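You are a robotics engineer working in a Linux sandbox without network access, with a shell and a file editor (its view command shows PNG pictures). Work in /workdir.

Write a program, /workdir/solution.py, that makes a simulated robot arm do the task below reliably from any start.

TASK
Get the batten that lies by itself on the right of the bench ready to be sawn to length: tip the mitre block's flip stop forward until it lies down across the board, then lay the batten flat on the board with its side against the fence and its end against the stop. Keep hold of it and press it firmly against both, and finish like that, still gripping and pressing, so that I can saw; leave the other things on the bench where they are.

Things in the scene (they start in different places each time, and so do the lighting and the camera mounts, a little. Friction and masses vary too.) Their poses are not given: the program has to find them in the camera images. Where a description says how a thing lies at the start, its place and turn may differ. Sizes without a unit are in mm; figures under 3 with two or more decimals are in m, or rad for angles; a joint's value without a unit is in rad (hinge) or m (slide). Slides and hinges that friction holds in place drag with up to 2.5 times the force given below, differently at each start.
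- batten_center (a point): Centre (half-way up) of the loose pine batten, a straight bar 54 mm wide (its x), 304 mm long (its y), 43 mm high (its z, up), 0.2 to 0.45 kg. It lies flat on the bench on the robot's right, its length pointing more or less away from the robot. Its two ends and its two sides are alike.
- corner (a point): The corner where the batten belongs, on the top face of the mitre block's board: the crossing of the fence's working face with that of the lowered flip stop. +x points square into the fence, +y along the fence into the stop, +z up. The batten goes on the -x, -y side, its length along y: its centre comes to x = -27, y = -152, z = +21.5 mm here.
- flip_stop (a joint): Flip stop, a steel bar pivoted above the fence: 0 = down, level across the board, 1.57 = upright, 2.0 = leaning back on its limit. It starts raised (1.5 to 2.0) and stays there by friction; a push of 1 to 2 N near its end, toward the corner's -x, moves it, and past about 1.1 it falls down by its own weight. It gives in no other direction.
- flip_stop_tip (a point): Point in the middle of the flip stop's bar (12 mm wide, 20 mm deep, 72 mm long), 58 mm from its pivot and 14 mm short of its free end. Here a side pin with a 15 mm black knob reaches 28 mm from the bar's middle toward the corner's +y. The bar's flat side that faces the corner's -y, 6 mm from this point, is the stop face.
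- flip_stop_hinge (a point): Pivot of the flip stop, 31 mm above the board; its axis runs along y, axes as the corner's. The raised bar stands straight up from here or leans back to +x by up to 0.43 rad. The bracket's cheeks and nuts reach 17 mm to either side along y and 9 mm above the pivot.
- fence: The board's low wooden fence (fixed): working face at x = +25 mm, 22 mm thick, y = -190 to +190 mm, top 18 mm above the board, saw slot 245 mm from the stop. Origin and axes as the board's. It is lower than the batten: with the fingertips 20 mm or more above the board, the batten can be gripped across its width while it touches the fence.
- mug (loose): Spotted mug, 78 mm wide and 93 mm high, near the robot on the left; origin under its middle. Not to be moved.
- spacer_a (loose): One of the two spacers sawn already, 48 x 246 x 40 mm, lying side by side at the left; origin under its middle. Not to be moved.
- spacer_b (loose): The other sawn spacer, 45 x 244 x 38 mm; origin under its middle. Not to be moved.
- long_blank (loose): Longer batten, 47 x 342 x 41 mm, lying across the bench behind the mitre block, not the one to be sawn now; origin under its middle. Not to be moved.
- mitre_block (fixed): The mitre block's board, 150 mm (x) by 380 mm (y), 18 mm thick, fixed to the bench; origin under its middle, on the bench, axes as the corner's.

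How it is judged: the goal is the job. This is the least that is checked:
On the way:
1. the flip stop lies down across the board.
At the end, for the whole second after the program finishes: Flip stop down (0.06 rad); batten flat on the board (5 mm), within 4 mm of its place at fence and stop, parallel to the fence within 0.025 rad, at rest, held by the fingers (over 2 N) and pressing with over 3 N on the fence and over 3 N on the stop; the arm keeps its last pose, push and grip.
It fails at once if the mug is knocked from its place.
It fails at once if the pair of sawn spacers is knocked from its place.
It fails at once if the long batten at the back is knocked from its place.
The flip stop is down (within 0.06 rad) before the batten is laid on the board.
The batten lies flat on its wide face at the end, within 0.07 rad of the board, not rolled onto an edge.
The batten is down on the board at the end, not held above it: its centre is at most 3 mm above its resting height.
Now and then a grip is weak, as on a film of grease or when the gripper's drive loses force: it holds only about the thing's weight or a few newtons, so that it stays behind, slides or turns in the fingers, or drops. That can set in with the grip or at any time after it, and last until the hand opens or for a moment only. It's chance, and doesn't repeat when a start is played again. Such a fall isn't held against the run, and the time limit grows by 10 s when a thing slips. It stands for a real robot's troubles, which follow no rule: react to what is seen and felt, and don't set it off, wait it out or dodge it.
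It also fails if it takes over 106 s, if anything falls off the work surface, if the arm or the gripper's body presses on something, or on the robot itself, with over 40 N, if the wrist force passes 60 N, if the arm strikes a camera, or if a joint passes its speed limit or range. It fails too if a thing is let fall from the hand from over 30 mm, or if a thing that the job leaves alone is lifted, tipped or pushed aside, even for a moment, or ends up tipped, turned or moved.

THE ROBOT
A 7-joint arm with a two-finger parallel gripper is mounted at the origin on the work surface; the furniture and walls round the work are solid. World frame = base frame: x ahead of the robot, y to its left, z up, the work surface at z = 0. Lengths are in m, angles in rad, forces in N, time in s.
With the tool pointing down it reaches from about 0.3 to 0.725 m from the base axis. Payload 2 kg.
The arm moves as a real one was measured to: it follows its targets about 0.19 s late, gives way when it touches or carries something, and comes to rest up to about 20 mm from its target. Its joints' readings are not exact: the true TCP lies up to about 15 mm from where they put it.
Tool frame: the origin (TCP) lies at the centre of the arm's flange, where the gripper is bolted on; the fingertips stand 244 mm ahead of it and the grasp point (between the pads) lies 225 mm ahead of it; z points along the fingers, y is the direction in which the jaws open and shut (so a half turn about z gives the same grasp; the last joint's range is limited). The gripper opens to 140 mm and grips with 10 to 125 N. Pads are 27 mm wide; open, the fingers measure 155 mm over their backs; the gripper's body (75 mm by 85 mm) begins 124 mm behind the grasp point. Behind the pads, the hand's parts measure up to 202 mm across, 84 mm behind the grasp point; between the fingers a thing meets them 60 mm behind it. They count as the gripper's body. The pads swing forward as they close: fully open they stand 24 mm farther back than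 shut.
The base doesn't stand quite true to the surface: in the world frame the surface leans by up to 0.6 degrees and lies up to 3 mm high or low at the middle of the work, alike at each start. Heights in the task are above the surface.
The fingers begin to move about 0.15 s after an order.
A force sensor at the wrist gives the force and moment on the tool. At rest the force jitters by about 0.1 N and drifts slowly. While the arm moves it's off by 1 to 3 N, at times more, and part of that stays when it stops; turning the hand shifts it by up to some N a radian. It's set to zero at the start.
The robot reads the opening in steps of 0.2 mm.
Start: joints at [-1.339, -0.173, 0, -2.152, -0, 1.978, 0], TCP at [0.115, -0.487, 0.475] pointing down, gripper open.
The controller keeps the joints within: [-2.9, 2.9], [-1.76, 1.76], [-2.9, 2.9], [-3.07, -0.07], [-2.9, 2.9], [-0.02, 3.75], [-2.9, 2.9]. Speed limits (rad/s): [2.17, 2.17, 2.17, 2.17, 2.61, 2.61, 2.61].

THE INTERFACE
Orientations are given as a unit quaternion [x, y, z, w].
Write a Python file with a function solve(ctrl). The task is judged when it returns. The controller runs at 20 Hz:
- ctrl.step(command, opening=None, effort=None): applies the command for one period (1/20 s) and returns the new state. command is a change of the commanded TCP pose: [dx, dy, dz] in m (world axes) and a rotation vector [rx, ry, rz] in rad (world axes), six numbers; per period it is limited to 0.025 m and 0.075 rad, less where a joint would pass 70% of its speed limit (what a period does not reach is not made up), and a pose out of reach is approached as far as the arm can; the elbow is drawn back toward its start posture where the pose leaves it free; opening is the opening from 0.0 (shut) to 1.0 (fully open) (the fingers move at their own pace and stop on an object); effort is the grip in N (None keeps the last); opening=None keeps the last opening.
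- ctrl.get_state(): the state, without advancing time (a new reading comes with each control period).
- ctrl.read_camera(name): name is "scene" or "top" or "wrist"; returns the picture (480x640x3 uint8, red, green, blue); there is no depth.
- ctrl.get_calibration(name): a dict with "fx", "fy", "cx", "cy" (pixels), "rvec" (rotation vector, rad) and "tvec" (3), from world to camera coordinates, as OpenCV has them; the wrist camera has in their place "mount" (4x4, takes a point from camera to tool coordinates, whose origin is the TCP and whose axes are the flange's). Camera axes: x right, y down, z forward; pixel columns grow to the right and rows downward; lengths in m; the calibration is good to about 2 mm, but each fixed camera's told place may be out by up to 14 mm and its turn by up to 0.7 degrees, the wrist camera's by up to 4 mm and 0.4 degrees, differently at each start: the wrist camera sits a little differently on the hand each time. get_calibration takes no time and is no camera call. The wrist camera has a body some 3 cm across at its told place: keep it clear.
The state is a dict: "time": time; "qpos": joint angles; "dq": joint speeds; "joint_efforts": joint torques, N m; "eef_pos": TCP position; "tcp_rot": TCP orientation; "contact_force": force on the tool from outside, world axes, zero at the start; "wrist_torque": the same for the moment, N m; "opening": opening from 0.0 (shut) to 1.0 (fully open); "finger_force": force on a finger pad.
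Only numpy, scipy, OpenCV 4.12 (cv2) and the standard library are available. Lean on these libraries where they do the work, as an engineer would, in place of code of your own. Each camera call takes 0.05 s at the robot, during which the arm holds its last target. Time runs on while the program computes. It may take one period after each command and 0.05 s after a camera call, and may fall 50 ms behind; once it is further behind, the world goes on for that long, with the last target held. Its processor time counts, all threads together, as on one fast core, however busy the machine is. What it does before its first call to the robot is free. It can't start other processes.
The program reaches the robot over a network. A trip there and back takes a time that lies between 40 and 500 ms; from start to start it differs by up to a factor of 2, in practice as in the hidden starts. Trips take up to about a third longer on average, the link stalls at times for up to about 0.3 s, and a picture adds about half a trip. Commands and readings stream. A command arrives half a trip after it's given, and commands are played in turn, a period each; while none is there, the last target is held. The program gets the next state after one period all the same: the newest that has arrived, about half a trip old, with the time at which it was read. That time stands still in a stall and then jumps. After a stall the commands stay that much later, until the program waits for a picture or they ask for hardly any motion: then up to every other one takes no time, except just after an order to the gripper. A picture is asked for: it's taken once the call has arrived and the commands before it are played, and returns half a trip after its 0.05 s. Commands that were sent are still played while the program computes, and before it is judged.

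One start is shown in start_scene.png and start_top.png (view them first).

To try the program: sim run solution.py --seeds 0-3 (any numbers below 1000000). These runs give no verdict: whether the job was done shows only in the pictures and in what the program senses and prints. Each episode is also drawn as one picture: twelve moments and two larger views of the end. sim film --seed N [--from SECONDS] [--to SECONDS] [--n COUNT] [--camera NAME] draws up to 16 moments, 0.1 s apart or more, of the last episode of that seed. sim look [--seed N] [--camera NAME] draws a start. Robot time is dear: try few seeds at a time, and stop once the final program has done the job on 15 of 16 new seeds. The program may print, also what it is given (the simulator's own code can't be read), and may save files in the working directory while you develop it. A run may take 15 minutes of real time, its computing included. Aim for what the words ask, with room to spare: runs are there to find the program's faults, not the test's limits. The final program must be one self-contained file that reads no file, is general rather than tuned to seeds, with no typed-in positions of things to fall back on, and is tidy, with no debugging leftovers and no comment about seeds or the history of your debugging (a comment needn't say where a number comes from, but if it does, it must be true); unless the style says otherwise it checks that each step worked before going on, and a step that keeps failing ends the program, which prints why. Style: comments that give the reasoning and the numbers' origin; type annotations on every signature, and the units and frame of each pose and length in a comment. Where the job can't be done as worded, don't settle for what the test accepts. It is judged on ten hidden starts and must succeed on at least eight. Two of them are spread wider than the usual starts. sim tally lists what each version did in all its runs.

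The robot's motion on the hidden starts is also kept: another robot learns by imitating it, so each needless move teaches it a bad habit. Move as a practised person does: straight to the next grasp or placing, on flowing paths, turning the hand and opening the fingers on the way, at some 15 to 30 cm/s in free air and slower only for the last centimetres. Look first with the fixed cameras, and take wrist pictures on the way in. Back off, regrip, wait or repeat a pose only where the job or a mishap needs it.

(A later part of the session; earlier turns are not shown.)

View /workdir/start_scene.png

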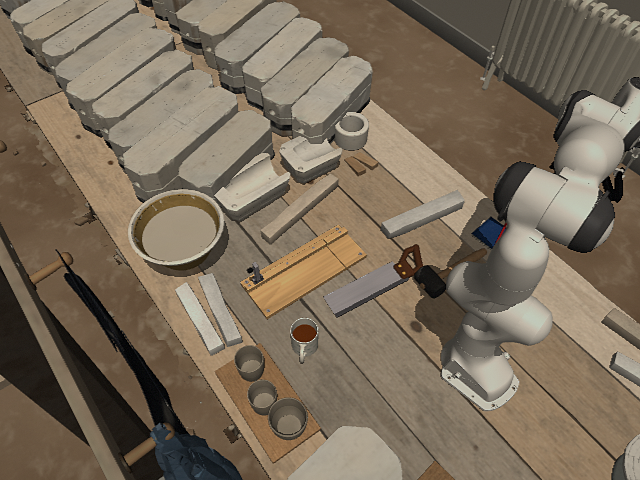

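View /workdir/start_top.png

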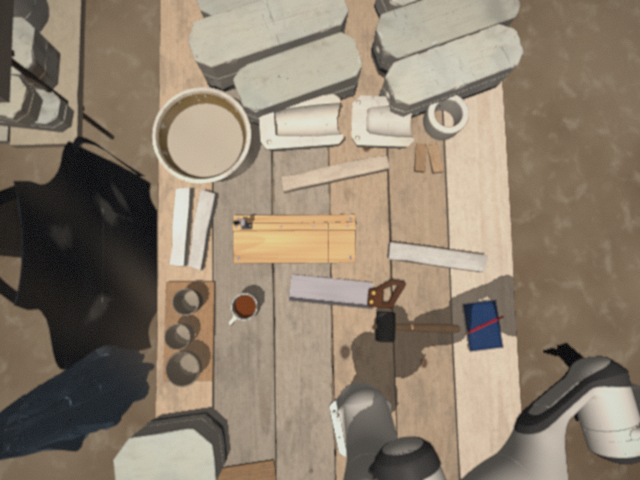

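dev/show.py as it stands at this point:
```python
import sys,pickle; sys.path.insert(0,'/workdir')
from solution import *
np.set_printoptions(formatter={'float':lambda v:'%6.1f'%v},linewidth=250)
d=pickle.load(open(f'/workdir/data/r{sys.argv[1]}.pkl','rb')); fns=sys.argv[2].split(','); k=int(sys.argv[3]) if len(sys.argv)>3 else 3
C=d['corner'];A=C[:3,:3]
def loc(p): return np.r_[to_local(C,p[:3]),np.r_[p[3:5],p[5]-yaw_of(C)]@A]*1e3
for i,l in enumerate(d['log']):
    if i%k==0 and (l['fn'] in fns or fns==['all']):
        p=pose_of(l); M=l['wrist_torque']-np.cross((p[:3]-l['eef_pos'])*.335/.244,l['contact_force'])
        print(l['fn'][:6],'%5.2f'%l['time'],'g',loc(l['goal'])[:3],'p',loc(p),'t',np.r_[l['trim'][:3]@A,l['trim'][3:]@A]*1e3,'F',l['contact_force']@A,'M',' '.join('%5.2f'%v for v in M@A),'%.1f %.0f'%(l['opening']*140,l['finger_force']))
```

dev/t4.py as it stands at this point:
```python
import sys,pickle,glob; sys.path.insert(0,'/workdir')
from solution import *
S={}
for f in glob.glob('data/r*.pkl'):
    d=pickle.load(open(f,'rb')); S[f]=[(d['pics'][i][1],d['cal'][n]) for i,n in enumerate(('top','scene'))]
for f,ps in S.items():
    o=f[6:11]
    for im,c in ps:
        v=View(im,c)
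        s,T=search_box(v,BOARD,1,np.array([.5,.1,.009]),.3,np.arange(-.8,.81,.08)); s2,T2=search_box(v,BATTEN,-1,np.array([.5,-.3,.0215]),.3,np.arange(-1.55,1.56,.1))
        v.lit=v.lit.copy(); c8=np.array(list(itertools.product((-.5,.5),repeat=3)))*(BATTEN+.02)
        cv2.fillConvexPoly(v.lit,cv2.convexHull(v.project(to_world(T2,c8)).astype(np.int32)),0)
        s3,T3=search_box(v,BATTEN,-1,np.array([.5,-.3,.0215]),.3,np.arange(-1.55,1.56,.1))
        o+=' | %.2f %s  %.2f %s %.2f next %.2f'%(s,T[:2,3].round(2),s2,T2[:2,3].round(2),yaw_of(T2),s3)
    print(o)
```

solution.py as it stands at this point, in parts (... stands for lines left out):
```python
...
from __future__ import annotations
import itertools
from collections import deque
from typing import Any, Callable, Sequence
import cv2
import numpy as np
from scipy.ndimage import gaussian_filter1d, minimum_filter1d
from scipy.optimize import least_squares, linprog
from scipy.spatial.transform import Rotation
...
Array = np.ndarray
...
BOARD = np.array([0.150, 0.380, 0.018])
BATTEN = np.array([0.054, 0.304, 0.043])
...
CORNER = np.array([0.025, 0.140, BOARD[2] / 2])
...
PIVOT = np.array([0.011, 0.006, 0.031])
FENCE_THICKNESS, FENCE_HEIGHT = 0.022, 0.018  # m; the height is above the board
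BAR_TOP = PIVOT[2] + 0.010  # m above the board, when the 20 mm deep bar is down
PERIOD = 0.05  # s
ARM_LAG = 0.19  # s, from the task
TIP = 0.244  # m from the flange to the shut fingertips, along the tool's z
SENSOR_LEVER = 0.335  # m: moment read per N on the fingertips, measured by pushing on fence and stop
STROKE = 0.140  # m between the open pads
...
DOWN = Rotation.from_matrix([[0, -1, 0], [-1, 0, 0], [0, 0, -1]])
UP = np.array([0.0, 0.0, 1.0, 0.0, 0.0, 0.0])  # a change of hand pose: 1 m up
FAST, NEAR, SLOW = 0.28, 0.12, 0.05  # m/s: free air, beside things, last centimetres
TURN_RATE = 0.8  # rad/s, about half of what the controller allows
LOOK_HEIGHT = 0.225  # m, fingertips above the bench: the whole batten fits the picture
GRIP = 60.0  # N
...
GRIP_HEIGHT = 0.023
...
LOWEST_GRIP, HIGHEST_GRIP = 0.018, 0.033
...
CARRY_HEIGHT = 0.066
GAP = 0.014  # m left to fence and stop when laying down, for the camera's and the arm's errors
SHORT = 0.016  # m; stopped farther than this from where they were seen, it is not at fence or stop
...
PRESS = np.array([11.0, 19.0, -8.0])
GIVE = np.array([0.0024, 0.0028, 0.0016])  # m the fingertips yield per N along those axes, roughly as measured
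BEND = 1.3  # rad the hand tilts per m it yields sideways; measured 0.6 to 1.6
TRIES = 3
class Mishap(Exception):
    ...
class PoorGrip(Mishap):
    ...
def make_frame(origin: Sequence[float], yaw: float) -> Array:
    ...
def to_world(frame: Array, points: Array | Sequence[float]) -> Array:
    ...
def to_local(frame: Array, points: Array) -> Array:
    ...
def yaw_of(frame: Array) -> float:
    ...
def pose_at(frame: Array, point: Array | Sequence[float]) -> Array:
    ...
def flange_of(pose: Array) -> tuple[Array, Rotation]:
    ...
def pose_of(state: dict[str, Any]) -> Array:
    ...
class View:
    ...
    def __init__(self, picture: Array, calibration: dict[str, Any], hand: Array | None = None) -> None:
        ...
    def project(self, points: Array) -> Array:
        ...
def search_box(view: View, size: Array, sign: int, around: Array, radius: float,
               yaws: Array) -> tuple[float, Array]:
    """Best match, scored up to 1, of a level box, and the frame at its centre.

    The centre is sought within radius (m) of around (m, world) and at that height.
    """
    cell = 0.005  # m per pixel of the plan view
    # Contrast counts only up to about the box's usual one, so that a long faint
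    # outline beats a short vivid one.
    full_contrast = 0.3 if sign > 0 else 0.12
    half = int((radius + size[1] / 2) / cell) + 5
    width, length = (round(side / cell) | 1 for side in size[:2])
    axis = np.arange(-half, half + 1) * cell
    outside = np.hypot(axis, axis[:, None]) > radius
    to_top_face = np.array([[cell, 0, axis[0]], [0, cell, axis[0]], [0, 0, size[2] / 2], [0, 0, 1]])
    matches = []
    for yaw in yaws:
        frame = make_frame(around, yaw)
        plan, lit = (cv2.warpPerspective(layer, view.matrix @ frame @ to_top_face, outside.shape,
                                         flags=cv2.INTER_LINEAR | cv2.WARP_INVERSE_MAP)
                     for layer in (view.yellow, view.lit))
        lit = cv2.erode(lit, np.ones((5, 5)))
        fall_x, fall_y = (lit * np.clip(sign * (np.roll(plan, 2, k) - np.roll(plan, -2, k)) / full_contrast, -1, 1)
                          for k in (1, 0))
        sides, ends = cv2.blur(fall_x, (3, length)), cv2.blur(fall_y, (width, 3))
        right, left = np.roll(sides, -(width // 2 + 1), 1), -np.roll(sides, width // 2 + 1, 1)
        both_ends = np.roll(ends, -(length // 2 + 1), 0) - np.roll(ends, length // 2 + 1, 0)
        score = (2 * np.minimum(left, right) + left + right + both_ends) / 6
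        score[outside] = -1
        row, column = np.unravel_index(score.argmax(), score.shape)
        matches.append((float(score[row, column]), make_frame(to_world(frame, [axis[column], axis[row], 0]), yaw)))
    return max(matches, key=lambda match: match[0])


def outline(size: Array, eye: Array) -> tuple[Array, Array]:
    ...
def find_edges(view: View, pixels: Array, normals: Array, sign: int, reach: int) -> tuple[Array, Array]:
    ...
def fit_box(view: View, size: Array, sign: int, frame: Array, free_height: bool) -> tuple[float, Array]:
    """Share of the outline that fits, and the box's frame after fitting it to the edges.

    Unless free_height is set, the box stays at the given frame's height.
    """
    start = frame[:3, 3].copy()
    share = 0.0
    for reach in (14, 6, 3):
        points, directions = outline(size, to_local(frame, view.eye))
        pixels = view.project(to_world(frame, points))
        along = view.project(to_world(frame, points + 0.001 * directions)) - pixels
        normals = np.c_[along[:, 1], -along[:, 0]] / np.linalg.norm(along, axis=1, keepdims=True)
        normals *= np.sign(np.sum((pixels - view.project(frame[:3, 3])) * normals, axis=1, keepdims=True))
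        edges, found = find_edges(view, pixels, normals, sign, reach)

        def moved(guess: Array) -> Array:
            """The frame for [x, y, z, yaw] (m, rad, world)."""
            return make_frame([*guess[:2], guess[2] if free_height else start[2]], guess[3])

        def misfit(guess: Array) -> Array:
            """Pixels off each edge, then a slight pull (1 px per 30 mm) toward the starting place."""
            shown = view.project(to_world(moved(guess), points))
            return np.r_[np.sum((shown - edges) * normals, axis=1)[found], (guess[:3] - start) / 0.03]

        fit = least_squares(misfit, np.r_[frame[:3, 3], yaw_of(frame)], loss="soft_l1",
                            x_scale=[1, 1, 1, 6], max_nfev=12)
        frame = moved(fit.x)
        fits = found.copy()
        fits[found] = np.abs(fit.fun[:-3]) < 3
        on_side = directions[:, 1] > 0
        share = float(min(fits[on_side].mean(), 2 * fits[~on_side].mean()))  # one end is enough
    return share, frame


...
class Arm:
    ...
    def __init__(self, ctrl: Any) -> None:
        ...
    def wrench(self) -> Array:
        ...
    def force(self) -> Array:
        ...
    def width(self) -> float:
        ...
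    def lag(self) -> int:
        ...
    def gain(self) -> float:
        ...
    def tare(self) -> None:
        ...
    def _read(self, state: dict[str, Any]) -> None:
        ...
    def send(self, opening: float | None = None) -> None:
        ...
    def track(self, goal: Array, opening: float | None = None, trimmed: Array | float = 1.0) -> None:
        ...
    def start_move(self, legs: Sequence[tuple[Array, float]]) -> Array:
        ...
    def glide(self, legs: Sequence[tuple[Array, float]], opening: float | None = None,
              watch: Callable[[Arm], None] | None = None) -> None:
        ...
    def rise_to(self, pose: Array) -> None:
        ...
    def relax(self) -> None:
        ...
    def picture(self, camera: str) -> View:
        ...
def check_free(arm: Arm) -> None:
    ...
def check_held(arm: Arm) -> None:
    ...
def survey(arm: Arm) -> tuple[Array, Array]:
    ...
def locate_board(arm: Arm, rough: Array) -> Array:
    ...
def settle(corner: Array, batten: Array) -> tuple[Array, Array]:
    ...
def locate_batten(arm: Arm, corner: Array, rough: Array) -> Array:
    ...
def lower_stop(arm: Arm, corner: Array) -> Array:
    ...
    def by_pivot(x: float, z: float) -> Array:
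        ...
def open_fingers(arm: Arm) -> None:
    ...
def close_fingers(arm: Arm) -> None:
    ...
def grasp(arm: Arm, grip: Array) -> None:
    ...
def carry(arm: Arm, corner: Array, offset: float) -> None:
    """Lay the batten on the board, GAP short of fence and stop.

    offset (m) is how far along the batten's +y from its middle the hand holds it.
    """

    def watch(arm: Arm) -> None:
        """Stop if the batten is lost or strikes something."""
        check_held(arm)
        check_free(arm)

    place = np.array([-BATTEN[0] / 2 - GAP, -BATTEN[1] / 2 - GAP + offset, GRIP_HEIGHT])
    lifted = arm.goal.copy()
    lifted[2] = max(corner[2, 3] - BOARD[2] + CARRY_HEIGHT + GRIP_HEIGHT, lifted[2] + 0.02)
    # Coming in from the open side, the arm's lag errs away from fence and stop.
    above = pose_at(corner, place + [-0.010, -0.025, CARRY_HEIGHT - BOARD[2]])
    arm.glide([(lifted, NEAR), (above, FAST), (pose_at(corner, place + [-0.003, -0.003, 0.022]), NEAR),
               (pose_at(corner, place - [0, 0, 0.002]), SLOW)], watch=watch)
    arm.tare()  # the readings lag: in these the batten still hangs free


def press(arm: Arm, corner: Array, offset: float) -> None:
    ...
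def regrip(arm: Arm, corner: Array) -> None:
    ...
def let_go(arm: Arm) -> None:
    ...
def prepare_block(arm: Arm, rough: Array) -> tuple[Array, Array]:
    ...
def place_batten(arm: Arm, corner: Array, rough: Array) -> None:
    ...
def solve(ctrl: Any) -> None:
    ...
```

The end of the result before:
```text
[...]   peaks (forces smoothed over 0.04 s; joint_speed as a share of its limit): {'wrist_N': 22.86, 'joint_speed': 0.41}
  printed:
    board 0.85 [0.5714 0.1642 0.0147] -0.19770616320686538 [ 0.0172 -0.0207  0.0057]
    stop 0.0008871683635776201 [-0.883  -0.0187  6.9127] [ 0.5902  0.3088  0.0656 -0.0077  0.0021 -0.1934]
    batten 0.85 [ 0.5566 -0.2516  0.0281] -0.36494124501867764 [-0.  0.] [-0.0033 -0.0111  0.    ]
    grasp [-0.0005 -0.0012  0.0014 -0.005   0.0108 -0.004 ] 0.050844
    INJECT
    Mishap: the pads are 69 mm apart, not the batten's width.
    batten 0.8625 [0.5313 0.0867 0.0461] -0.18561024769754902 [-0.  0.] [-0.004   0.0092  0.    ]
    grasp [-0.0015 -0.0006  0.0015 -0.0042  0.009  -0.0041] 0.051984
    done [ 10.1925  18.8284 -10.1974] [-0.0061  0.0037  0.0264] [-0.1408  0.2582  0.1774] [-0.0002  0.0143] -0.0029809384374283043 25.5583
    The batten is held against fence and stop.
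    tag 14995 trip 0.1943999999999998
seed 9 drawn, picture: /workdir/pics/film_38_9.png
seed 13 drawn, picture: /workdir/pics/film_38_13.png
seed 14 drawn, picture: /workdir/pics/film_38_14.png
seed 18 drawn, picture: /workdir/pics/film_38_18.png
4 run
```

```bash
cd /workdir; sim film --seed 13 --from 16 --to 31 --n 16 --camera wrist; sim tally; python3 dev/show.py 15114 carry,relax,let_go,open_fingers,locate_batten 3 | sed -n '24,60p' | cut -c1-200
```

View /workdir/pics/film_38_13.png

```text
picture: /workdir/pics/part_0_13.png
version 1, dev/cap.py: 12 runs, on seeds 0-11; peak wrist force 0 N, highest fall 0 mm, largest shift of a thing to be left alone 0 mm
version 2, dev/ex1.py: 2 runs, on seeds 4-5; peak wrist force 2 N, highest fall 0 mm, largest shift of a thing to be left alone 0 mm
version 3, dev/logged.py: 1 runs, on seeds 0; peak wrist force 20 N, highest fall 0 mm, largest shift of a thing to be left alone 0 mm
version 4, dev/ex2.py: 1 runs, on seeds 1; peak wrist force 18 N, highest fall 0 mm, largest shift of a thing to be left alone 0 mm
version 5, dev/logged.py: 4 runs, on seeds 2-5; peak wrist force 27 N, highest fall 0 mm, largest shift of a thing to be left alone 0 mm
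version 6, dev/logged.py: 4 runs, on seeds 6-9; peak wrist force 27 N, highest fall 0 mm, largest shift of a thing to be left alone 0 mm
version 7, dev/logged.py: 6 runs, on seeds 10-15; peak wrist force 31 N, highest fall 0 mm, largest shift of a thing to be left alone 0 mm
version 8, dev/logged.py: 4 runs, on seeds 15-18; peak wrist force 27 N, highest fall 0 mm, largest shift of a thing to be left alone 0 mm
version 9, dev/fault.py: 4 runs, on seeds 9,13-14,18; peak wrist force 28 N, highest fall 27 mm, largest shift of a thing to be left alone 0 mm
The program as it stands hasn't run.
carry 15.46 g [  67.9 -579.4   41.9] p [  66.7 -581.2    5.9    2.2    3.6  131.9] t [  -0.2    0.3   -0.4    1.2   -2.1    2.9] F [  -1.3    1.1    4.6] M -0.45  0.30 -0.10 50.8 64
carry 15.62 g [  65.8 -576.9   58.4] p [  66.9 -581.2    6.0    3.8    2.7  132.9] t [  -0.2    0.3   -0.4    1.1   -2.2    3.2] F [  -1.2    0.9    3.2] M -0.48  0.21 -0.09 50.8 64
carry 15.76 g [  59.8 -559.5   68.5] p [  67.0 -581.2    6.2    4.5    2.1  133.0] t [  -0.2    0.3   -0.4    1.3   -2.6    3.5] F [  -0.2    0.4   -1.1] M -0.50  0.06 -0.06 50.8 64
carry 15.92 g [  49.2 -525.0   70.9] p [  68.4 -581.1    9.3    3.8   -2.4  133.6] t [  -0.2    0.4   -0.4    1.4   -2.8    3.7] F [   0.0    0.7   -3.9] M -0.21 -0.04 -0.00 50.8 64
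carry 16.06 g [  37.2 -484.9   71.0] p [  71.1 -580.5   19.3    2.7  -11.5  134.8] t [  -0.2    0.4   -0.3    1.5   -2.8    3.8] F [   0.8    0.5   -3.8] M -0.21  0.14 -0.02 50.8 64
carry 16.22 g [  25.1 -444.7   71.0] p [  70.2 -577.6   37.5    4.6  -12.8  138.5] t [  -0.2    0.4   -0.3    1.5   -2.8    3.8] F [  -0.0   -0.4   -3.4] M  0.01 -0.01 -0.01 50.8 63
carry 16.37 g [  13.0 -404.5   71.0] p [  70.3 -566.3   53.2    8.2  -16.6  144.0] t [  -0.2    0.4   -0.2    1.5   -2.8    3.8] F [   0.9   -1.8   -1.9] M  0.28  0.19  0.01 50.8 64
carry 16.52 g [   0.9 -364.2   71.0] p [  63.2 -535.6   58.6   12.9   -7.1  136.1] t [  -0.2    0.3   -0.1    1.5   -2.7    3.8] F [   0.4   -0.6   -2.9] M -0.07 -0.03  0.01 50.8 64
carry 16.66 g [ -11.2 -324.0   71.0] p [  50.4 -492.8   58.3   17.6   11.1  126.4] t [  -0.3    0.3   -0.1    1.4   -2.7    3.7] F [   0.8    0.7   -2.1] M -0.27  0.16 -0.00 50.8 64
carry 16.82 g [ -23.3 -283.8   71.0] p [  36.3 -444.5   57.7   18.1   19.0  114.4] t [  -0.4    0.3    0.0    1.3   -2.8    3.6] F [   1.0    0.4   -2.9] M -0.10  0.19  0.00 50.8 64
carry 16.96 g [ -35.3 -243.8   70.9] p [  22.8 -405.0   57.9   17.4   22.6  101.4] t [  -0.4    0.3    0.1    1.2   -2.9    3.4] F [   1.0    0.4   -2.4] M -0.10  0.22 -0.03 52.0 46
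locate 17.12 g [ -39.5 -230.7   71.6] p [   9.2 -363.1   61.5   16.3   21.1   85.6] t [  -0.0   -0.0    0.0   -0.1   -0.1   -0.1] F [   0.1   -0.3    0.2] M  0.09 -0.10 -0.01 70.0 0
locate 17.27 g [ -39.3 -230.9   83.0] p [  -4.2 -322.9   65.4   15.3   19.8   70.9] t [  -0.1   -0.0    0.1   -0.2   -0.2   -0.2] F [   0.4    1.2    0.6] M -0.40 -0.01  0.00 43.5 0
locate 17.42 g [ -37.3 -235.3  111.3] p [ -16.8 -284.5   67.1   10.3   17.0   56.2] t [  -0.1   -0.0    0.1   -0.3   -0.3   -0.4] F [   1.3   -1.0    2.0] M -0.10  0.10 -0.00 5.9 1
locate 17.56 g [ -29.8 -252.5  143.2] p [ -29.4 -248.9   68.1    8.2   17.9   42.4] t [  -0.2    0.0    0.2   -0.3   -0.5   -0.6] F [   0.8    0.3    1.2] M -0.26  0.10 -0.01 0.0 0
locate 17.71 g [ -17.6 -280.8  170.0] p [ -38.6 -225.4   68.3    6.9   19.0   40.2] t [  -0.2    0.0    0.2   -0.4   -0.6   -0.7] F [   0.3    1.5    0.7] M -0.47 -0.00 -0.02 0.0 0
locate 17.87 g [  -4.5 -311.3  195.6] p [ -36.5 -224.9   74.9    7.8    8.2   36.4] t [  -0.2   -0.0    0.2   -0.4   -0.7   -0.9] F [   0.5   -0.1    0.4] M -0.17 -0.06 -0.00 0.0 0
locate 18.02 g [   7.0 -337.9  217.8] p [ -34.5 -231.5   94.3    4.2    1.3   26.9] t [  -0.2   -0.1    0.2   -0.5   -0.8   -1.0] F [  -0.0    1.7   -1.2] M -0.45 -0.05 -0.00 26.4 0
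locate 18.06 g [  13.0 -352.0  229.6] p [ -33.6 -234.2  102.6    2.5    0.4   22.9] t [  -0.3   -0.1    0.2   -0.5   -0.8   -1.0] F [   0.3    1.3    0.0] M -0.26  0.09 -0.02 36.9 0
locate 18.32 g [  14.2 -354.7  231.8] p [ -18.1 -272.9  160.2   -6.0  -11.4   30.3] t [  -0.3   -0.1    0.2   -0.5   -0.7   -1.0] F [  -0.2    2.1    0.0] M -0.55 -0.10 -0.02 101.5 0
locate 18.46 g [  14.2 -354.7  231.9] p [  -6.9 -306.1  186.1  -10.2  -14.3   44.9] t [  -0.3   -0.0    0.2   -0.4   -0.6   -0.9] F [   1.3    1.1   -0.0] M -0.32  0.35 -0.04 137.0 0
open_f 22.71 g [  17.4 -376.0   31.1] p [  17.7 -376.9   29.8  173.4   49.9  266.2] t [   2.7    6.2    1.6   27.9  -20.2   12.5] F [   0.4   -0.4    0.7] M -0.39  0.11  0.04 53.8 6
open_f 22.87 g [  17.4 -376.0   31.1] p [  17.6 -376.5   29.5  174.2   49.6  266.6] t [   2.7    6.3    1.8   27.8  -20.7   12.5] F [   0.4   -0.1    0.9] M -0.51  0.13  0.03 53.8 6
open_f 23.01 g [  17.4 -376.0   31.1] p [  17.6 -376.3   29.3  174.7   49.4  266.9] t [   2.6    6.4    2.2   27.7  -21.1   12.3] F [   0.3   -0.4    0.9] M -0.42  0.11  0.03 53.8 6
open_f 23.07 g [  17.4 -376.0   31.1] p [  17.5 -376.2   29.3  174.9   49.3  267.0] t [   2.6    6.5    2.5   27.5  -21.5   12.1] F [   0.4   -0.1    0.7] M -0.48  0.16  0.05 53.8 6
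carry 24.22 g [  18.7 -371.3   36.3] p [  19.6 -374.5   30.0  178.3   41.8  266.7] t [  -0.4   -0.3    0.2   -0.9    1.0   -0.2] F [   0.2    0.0    0.5] M -0.39 -0.11 -0.02 51.1 62
carry 24.38 g [  18.4 -372.3   43.8] p [  19.6 -374.5   30.0  178.3   41.8  266.7] t [  -0.7   -0.5    0.3   -1.4    1.6   -0.3] F [   0.4    0.1    0.4] M -0.42 -0.10  0.02 51.1 62
carry 24.52 g [  16.9 -371.7   57.8] p [  19.6 -374.5   30.0  178.4   41.8  266.7] t [  -0.8   -0.6    0.4   -1.6    1.8   -0.3] F [   0.4    0.0    0.3] M -0.38 -0.09  0.03 51.1 62
carry 24.67 g [  10.6 -356.7   68.2] p [  19.6 -374.5   30.0  178.5   41.8  266.6] t [  -0.8   -0.6    0.4   -1.7    1.9   -0.4] F [   0.4    0.1    0.1] M -0.38 -0.09  0.02 51.1 62
carry 24.79 g [  -1.8 -323.7   70.9] p [  19.6 -374.5   30.0  178.5   41.8  266.6] t [  -0.8   -0.6    0.4   -1.7    2.0   -0.4] F [   0.6    0.3   -0.8] M -0.41 -0.13  0.01 51.5 54
carry 24.97 g [ -16.2 -284.4   71.0] p [  20.2 -374.6   31.3  178.2   39.7  266.8] t [  -0.9   -0.6    0.4   -1.8    2.0   -0.4] F [   0.0    0.7   -3.4] M -0.59 -0.08  0.02 51.5 53
carry 25.12 g [ -30.6 -245.1   71.0] p [  20.1 -373.2   38.6  178.1   37.7  268.8] t [  -0.9   -0.6    0.4   -1.7    2.0   -0.3] F [   0.7   -0.6   -3.6] M -0.31  0.06  0.04 50.8 64
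carry 25.27 g [ -42.7 -209.3   69.2] p [  19.2 -363.0   51.0  164.4   35.7  248.4] t [  -0.9   -0.6    0.4   -1.6    1.9   -0.3] F [   1.2   -2.2   -2.2] M -0.05  0.01  0.02 50.8 64
carry 25.39 g [ -47.3 -185.2   61.9] p [  11.8 -337.7   58.1  142.1   40.7  214.7] t [  -0.9   -0.7    0.5   -1.5    2.0   -0.2] F [   1.3   -2.2   -2.8] M  0.13  0.10  0.02 50.8 64
carry 25.55 g [ -45.6 -173.0   50.5] p [  -6.8 -290.0   60.7  104.4   50.8  164.6] t [  -0.9   -0.7    0.6   -1.5    1.9   -0.2] F [   1.1   -0.2   -3.6] M -0.11  0.15  0.01 50.8 64
carry 25.71 g [ -43.6 -167.6   40.5] p [ -26.4 -242.5   60.1   62.5   47.6  110.6] t [  -1.0   -0.7    0.6   -1.6    1.7   -0.4] F [   0.7    0.9   -2.9] M -0.28  0.05  0.01 50.8 64
carry 25.87 g [ -42.5 -166.0   32.7] p [ -43.6 -203.8   58.4   26.7   40.7   61.9] t [  -1.0   -0.7    0.8   -1.8    1.1   -1.0] F [  -0.1    1.8   -1.9] M -0.43 -0.11 -0.00 50.8 64
```

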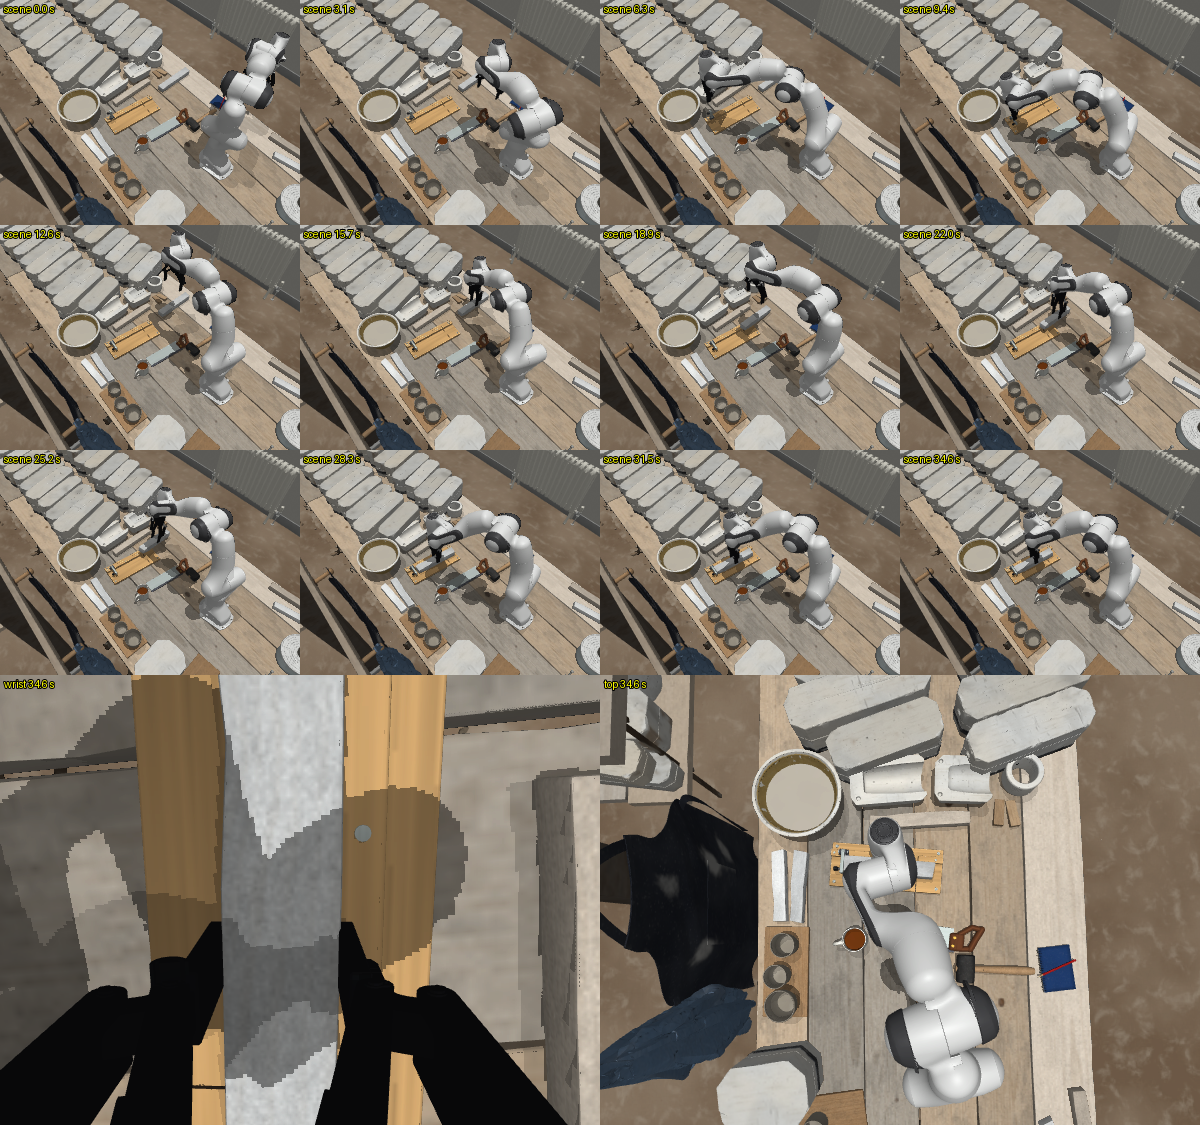

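```bash
cd /workdir; python3 - <<'E'
s=open('solution.py').read()
def rep(a,b):
    global s
    assert s.count(a)==1,a
    s=s.replace(a,b)
def between(a,b,new):
    global s
    i=s.index(a); j=s.index(b,i); s=s[:i]+new+s[j:]
rep('''        score[outside] = -1
''','''        # Both boxes are of one colour, which a chance line-up of several things is not.
        mean, mean_square = (cv2.blur(plan ** power, (width - 4, length - 4)) for power in (1, 2))
        score -= 0.3 * np.sqrt(np.maximum(mean_square - mean ** 2, 0)) / full_contrast
        score[outside] = -np.inf
''')
between("        on_side = directions","    return share, frame",'''        on_side = directions[:, 1] > 0
        left, right, ends = (fits[part].mean() for part in
                             (on_side & (points[:, 0] < 0), on_side & (points[:, 0] > 0), ~on_side))
        share = float(min(left, right, 2 * ends))  # both sides must show, but one end is enough
''')
between("    arm.glide([(lifted, NEAR)","    arm.tare()  # the readings",'''    legs = [(lifted, NEAR), (above, FAST), (pose_at(corner, place + [-0.003, -0.003, 0.022]), NEAR),
            (pose_at(corner, place - [0, 0, 0.002]), SLOW)]
    if np.all(np.abs(to_local(corner, arm.goal[:3]) - place) < [0.05, 0.05, 0.003]):
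        # Taken up again flat on the board by the stop, it is slid: lifting could rub the stop up.
        arm.glide([(pose_at(corner, place), SLOW)], watch=watch)
        return
    arm.glide(legs, watch=watch)
''')
open('solution.py','w').write(s)
E
python3 dev/t4.py
cat > dev/t5.py <<'E'
import sys,pickle,glob; sys.path.insert(0,'/workdir')
from solution import *
for f in glob.glob('data/r*.pkl'):
    d=pickle.load(open(f,'rb')); C=d['corner']; o=f[6:11]
    for n,im,a,b in d['pics'][2:-3]:
        p=pose_of(b); v=View(im,d['cal']['wrist'],p); H=make_frame(p[:3],p[5])
        if to_local(C,p[:3])[1]>-.1:
            s,T=search_box(v,BOARD,1,np.r_[to_world(H,[-.02,-.07,0])[:2],.009],.07,p[5]+np.arange(-.12,.13,.04)); q,T=fit_box(v,BOARD,1,T,True); o+=' board %.2f'%q
            s,T=search_box(v,BATTEN,-1,np.array([.72,.03,.028]),.06,np.arange(-.6,.61,.04)); q,T=fit_box(v,BATTEN,-1,T,False); o+=' (blank %.2f %.2f)'%(s,q)
        else:
            s,T=search_box(v,BATTEN,-1,np.r_[to_world(H,[0,-.035,0])[:2],p[2]-.2],.11,p[5]+np.arange(-.6,.61,.04)); T,_=settle(C,T); q,T=fit_box(v,BATTEN,-1,T,False);q,T=fit_box(v,BATTEN,-1,T,False); o+=' batten %.2f %.2f'%(s,q)
    print(o)
E
python3 dev/t5.py
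```

```text
14995 | 0.49 [0.56 0.19]  0.76 [ 0.55 -0.22] -0.35 next 0.25 | 0.64 [0.55 0.18]  0.65 [ 0.54 -0.22] -0.35 next 0.20
12498 | 0.51 [0.57 0.12]  0.72 [ 0.52 -0.25] -0.05 next 0.26 | 0.67 [0.57 0.13]  0.80 [ 0.52 -0.22] 0.05 next 0.19
11632 | 0.50 [0.59 0.12]  0.70 [ 0.55 -0.32] 0.45 next 0.28 | 0.63 [0.59 0.11]  0.81 [ 0.55 -0.33] 0.45 next 0.19
10593 | 0.61 [0.52 0.19]  0.80 [ 0.58 -0.19] 0.05 next 0.23 | 0.68 [0.5 0.2]  0.78 [ 0.54 -0.17] 0.05 next 0.18
14023 | 0.49 [0.58 0.13]  0.80 [ 0.48 -0.23] -0.35 next 0.24 | 0.60 [0.55 0.13]  0.72 [ 0.44 -0.21] -0.25 next 0.18
14734 | 0.56 [0.51 0.17]  0.76 [ 0.63 -0.29] -0.15 next 0.26 | 0.65 [0.51 0.17]  0.68 [ 0.62 -0.27] -0.15 next 0.18
14246 | 0.53 [0.53 0.18]  0.65 [ 0.61 -0.3 ] -0.25 next 0.26 | 0.73 [0.51 0.19]  0.66 [ 0.58 -0.27] -0.25 next 0.19
13799 | 0.41 [0.56 0.18]  0.66 [ 0.59 -0.21] -0.05 next 0.26 | 0.66 [0.56 0.18]  0.71 [ 0.6  -0.21] 0.05 next 0.21
14626 | 0.54 [0.52 0.22]  0.79 [ 0.48 -0.25] 0.05 next 0.19 | 0.74 [0.54 0.23]  0.81 [ 0.5  -0.24] 0.05 next 0.18
12297 | 0.48 [0.57 0.06]  0.73 [ 0.56 -0.3 ] 0.25 next 0.25 | 0.69 [0.58 0.07]  0.80 [ 0.55 -0.29] 0.25 next 0.15
12199 | 0.57 [0.5  0.15]  0.62 [ 0.57 -0.31] -0.35 next 0.29 | 0.72 [0.5  0.19]  0.62 [ 0.56 -0.26] -0.35 next 0.18
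12482 | 0.38 [0.53 0.2 ]  0.59 [ 0.53 -0.26] -0.25 next 0.23 | 0.61 [0.54 0.19]  0.62 [ 0.54 -0.26] -0.15 next 0.19
15114 | 0.62 [0.6  0.19]  0.76 [ 0.64 -0.26] 0.05 next 0.20 | 0.76 [0.58 0.17]  0.75 [ 0.61 -0.26] 0.05 next 0.20
13471 | 0.39 [0.56 0.15]  0.61 [ 0.49 -0.23] -0.75 next 0.27 | 0.68 [0.57 0.14]  0.52 [ 0.5  -0.23] -0.65 next 0.20
12243 | 0.60 [0.53 0.22]  0.83 [ 0.55 -0.19] 0.15 next 0.25 | 0.74 [0.53 0.23]  0.90 [ 0.54 -0.18] 0.15 next 0.19
14364 | 0.63 [0.53 0.21]  0.75 [ 0.55 -0.2 ] 0.15 next 0.24 | 0.72 [0.51 0.23]  0.85 [ 0.51 -0.16] 0.15 next 0.19
14001 | 0.56 [0.54 0.1 ]  0.79 [ 0.43 -0.3 ] -0.05 next 0.25 | 0.69 [0.55 0.09]  0.86 [ 0.43 -0.29] -0.05 next 0.17
10022 | 0.42 [0.53 0.2 ]  0.71 [ 0.46 -0.19] 0.05 next 0.27 | 0.68 [0.54 0.22]  0.81 [ 0.47 -0.17] 0.05 next 0.20
14000 | 0.45 [0.55 0.22]  0.73 [ 0.49 -0.15] -0.05 next 0.28 | 0.64 [0.53 0.22]  0.74 [ 0.46 -0.14] -0.05 next 0.20
14995 board 0.78 (blank -0.12 0.00) batten 0.73 0.75 batten 0.76 0.75
12498 board 0.93 (blank 0.02 0.00) batten 0.68 0.75
11632 board 0.93 (blank 0.04 0.00) batten 0.69 0.72
10593 board 0.90 (blank -0.06 0.00) batten 0.81 0.70
14023 board 0.85 (blank 0.01 0.00) batten 0.74 0.80
14734 board 0.82 (blank -0.04 0.00) batten 0.80 0.72 batten 0.79 0.72
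14246 board 0.85 (blank -0.07 0.00) batten 0.71 0.72 batten 0.77 0.78
13799 board 0.85 (blank -0.09 0.05) batten 0.57 0.45
14626 board 0.90 (blank -0.09 0.00) batten 0.71 0.70
12297 board 0.90 (blank 0.07 0.00) batten 0.74 0.70
12199 board 0.90 (blank -0.10 0.00) batten 0.66 0.75
12482 board 0.90 (blank -0.06 0.00) batten 0.63 0.55
15114 board 0.93 (blank -0.06 0.10) batten 0.71 0.70 batten 0.63 0.80
13471 board 0.93 (blank -0.10 0.03) board 0.97 (blank -0.07 0.00) batten 0.58 0.42
12243 board 0.93 (blank -0.07 0.00) batten 0.73 0.68
14364 board 0.82 (blank -0.07 0.00) batten 0.70 0.70
14001 board 0.85 (blank -0.08 0.06)
10022 board 0.78 (blank -0.08 0.00) batten 0.69 0.62
14000 board 0.90 (blank -0.07 0.05) batten 0.65 0.57 batten 0.83 0.78
```

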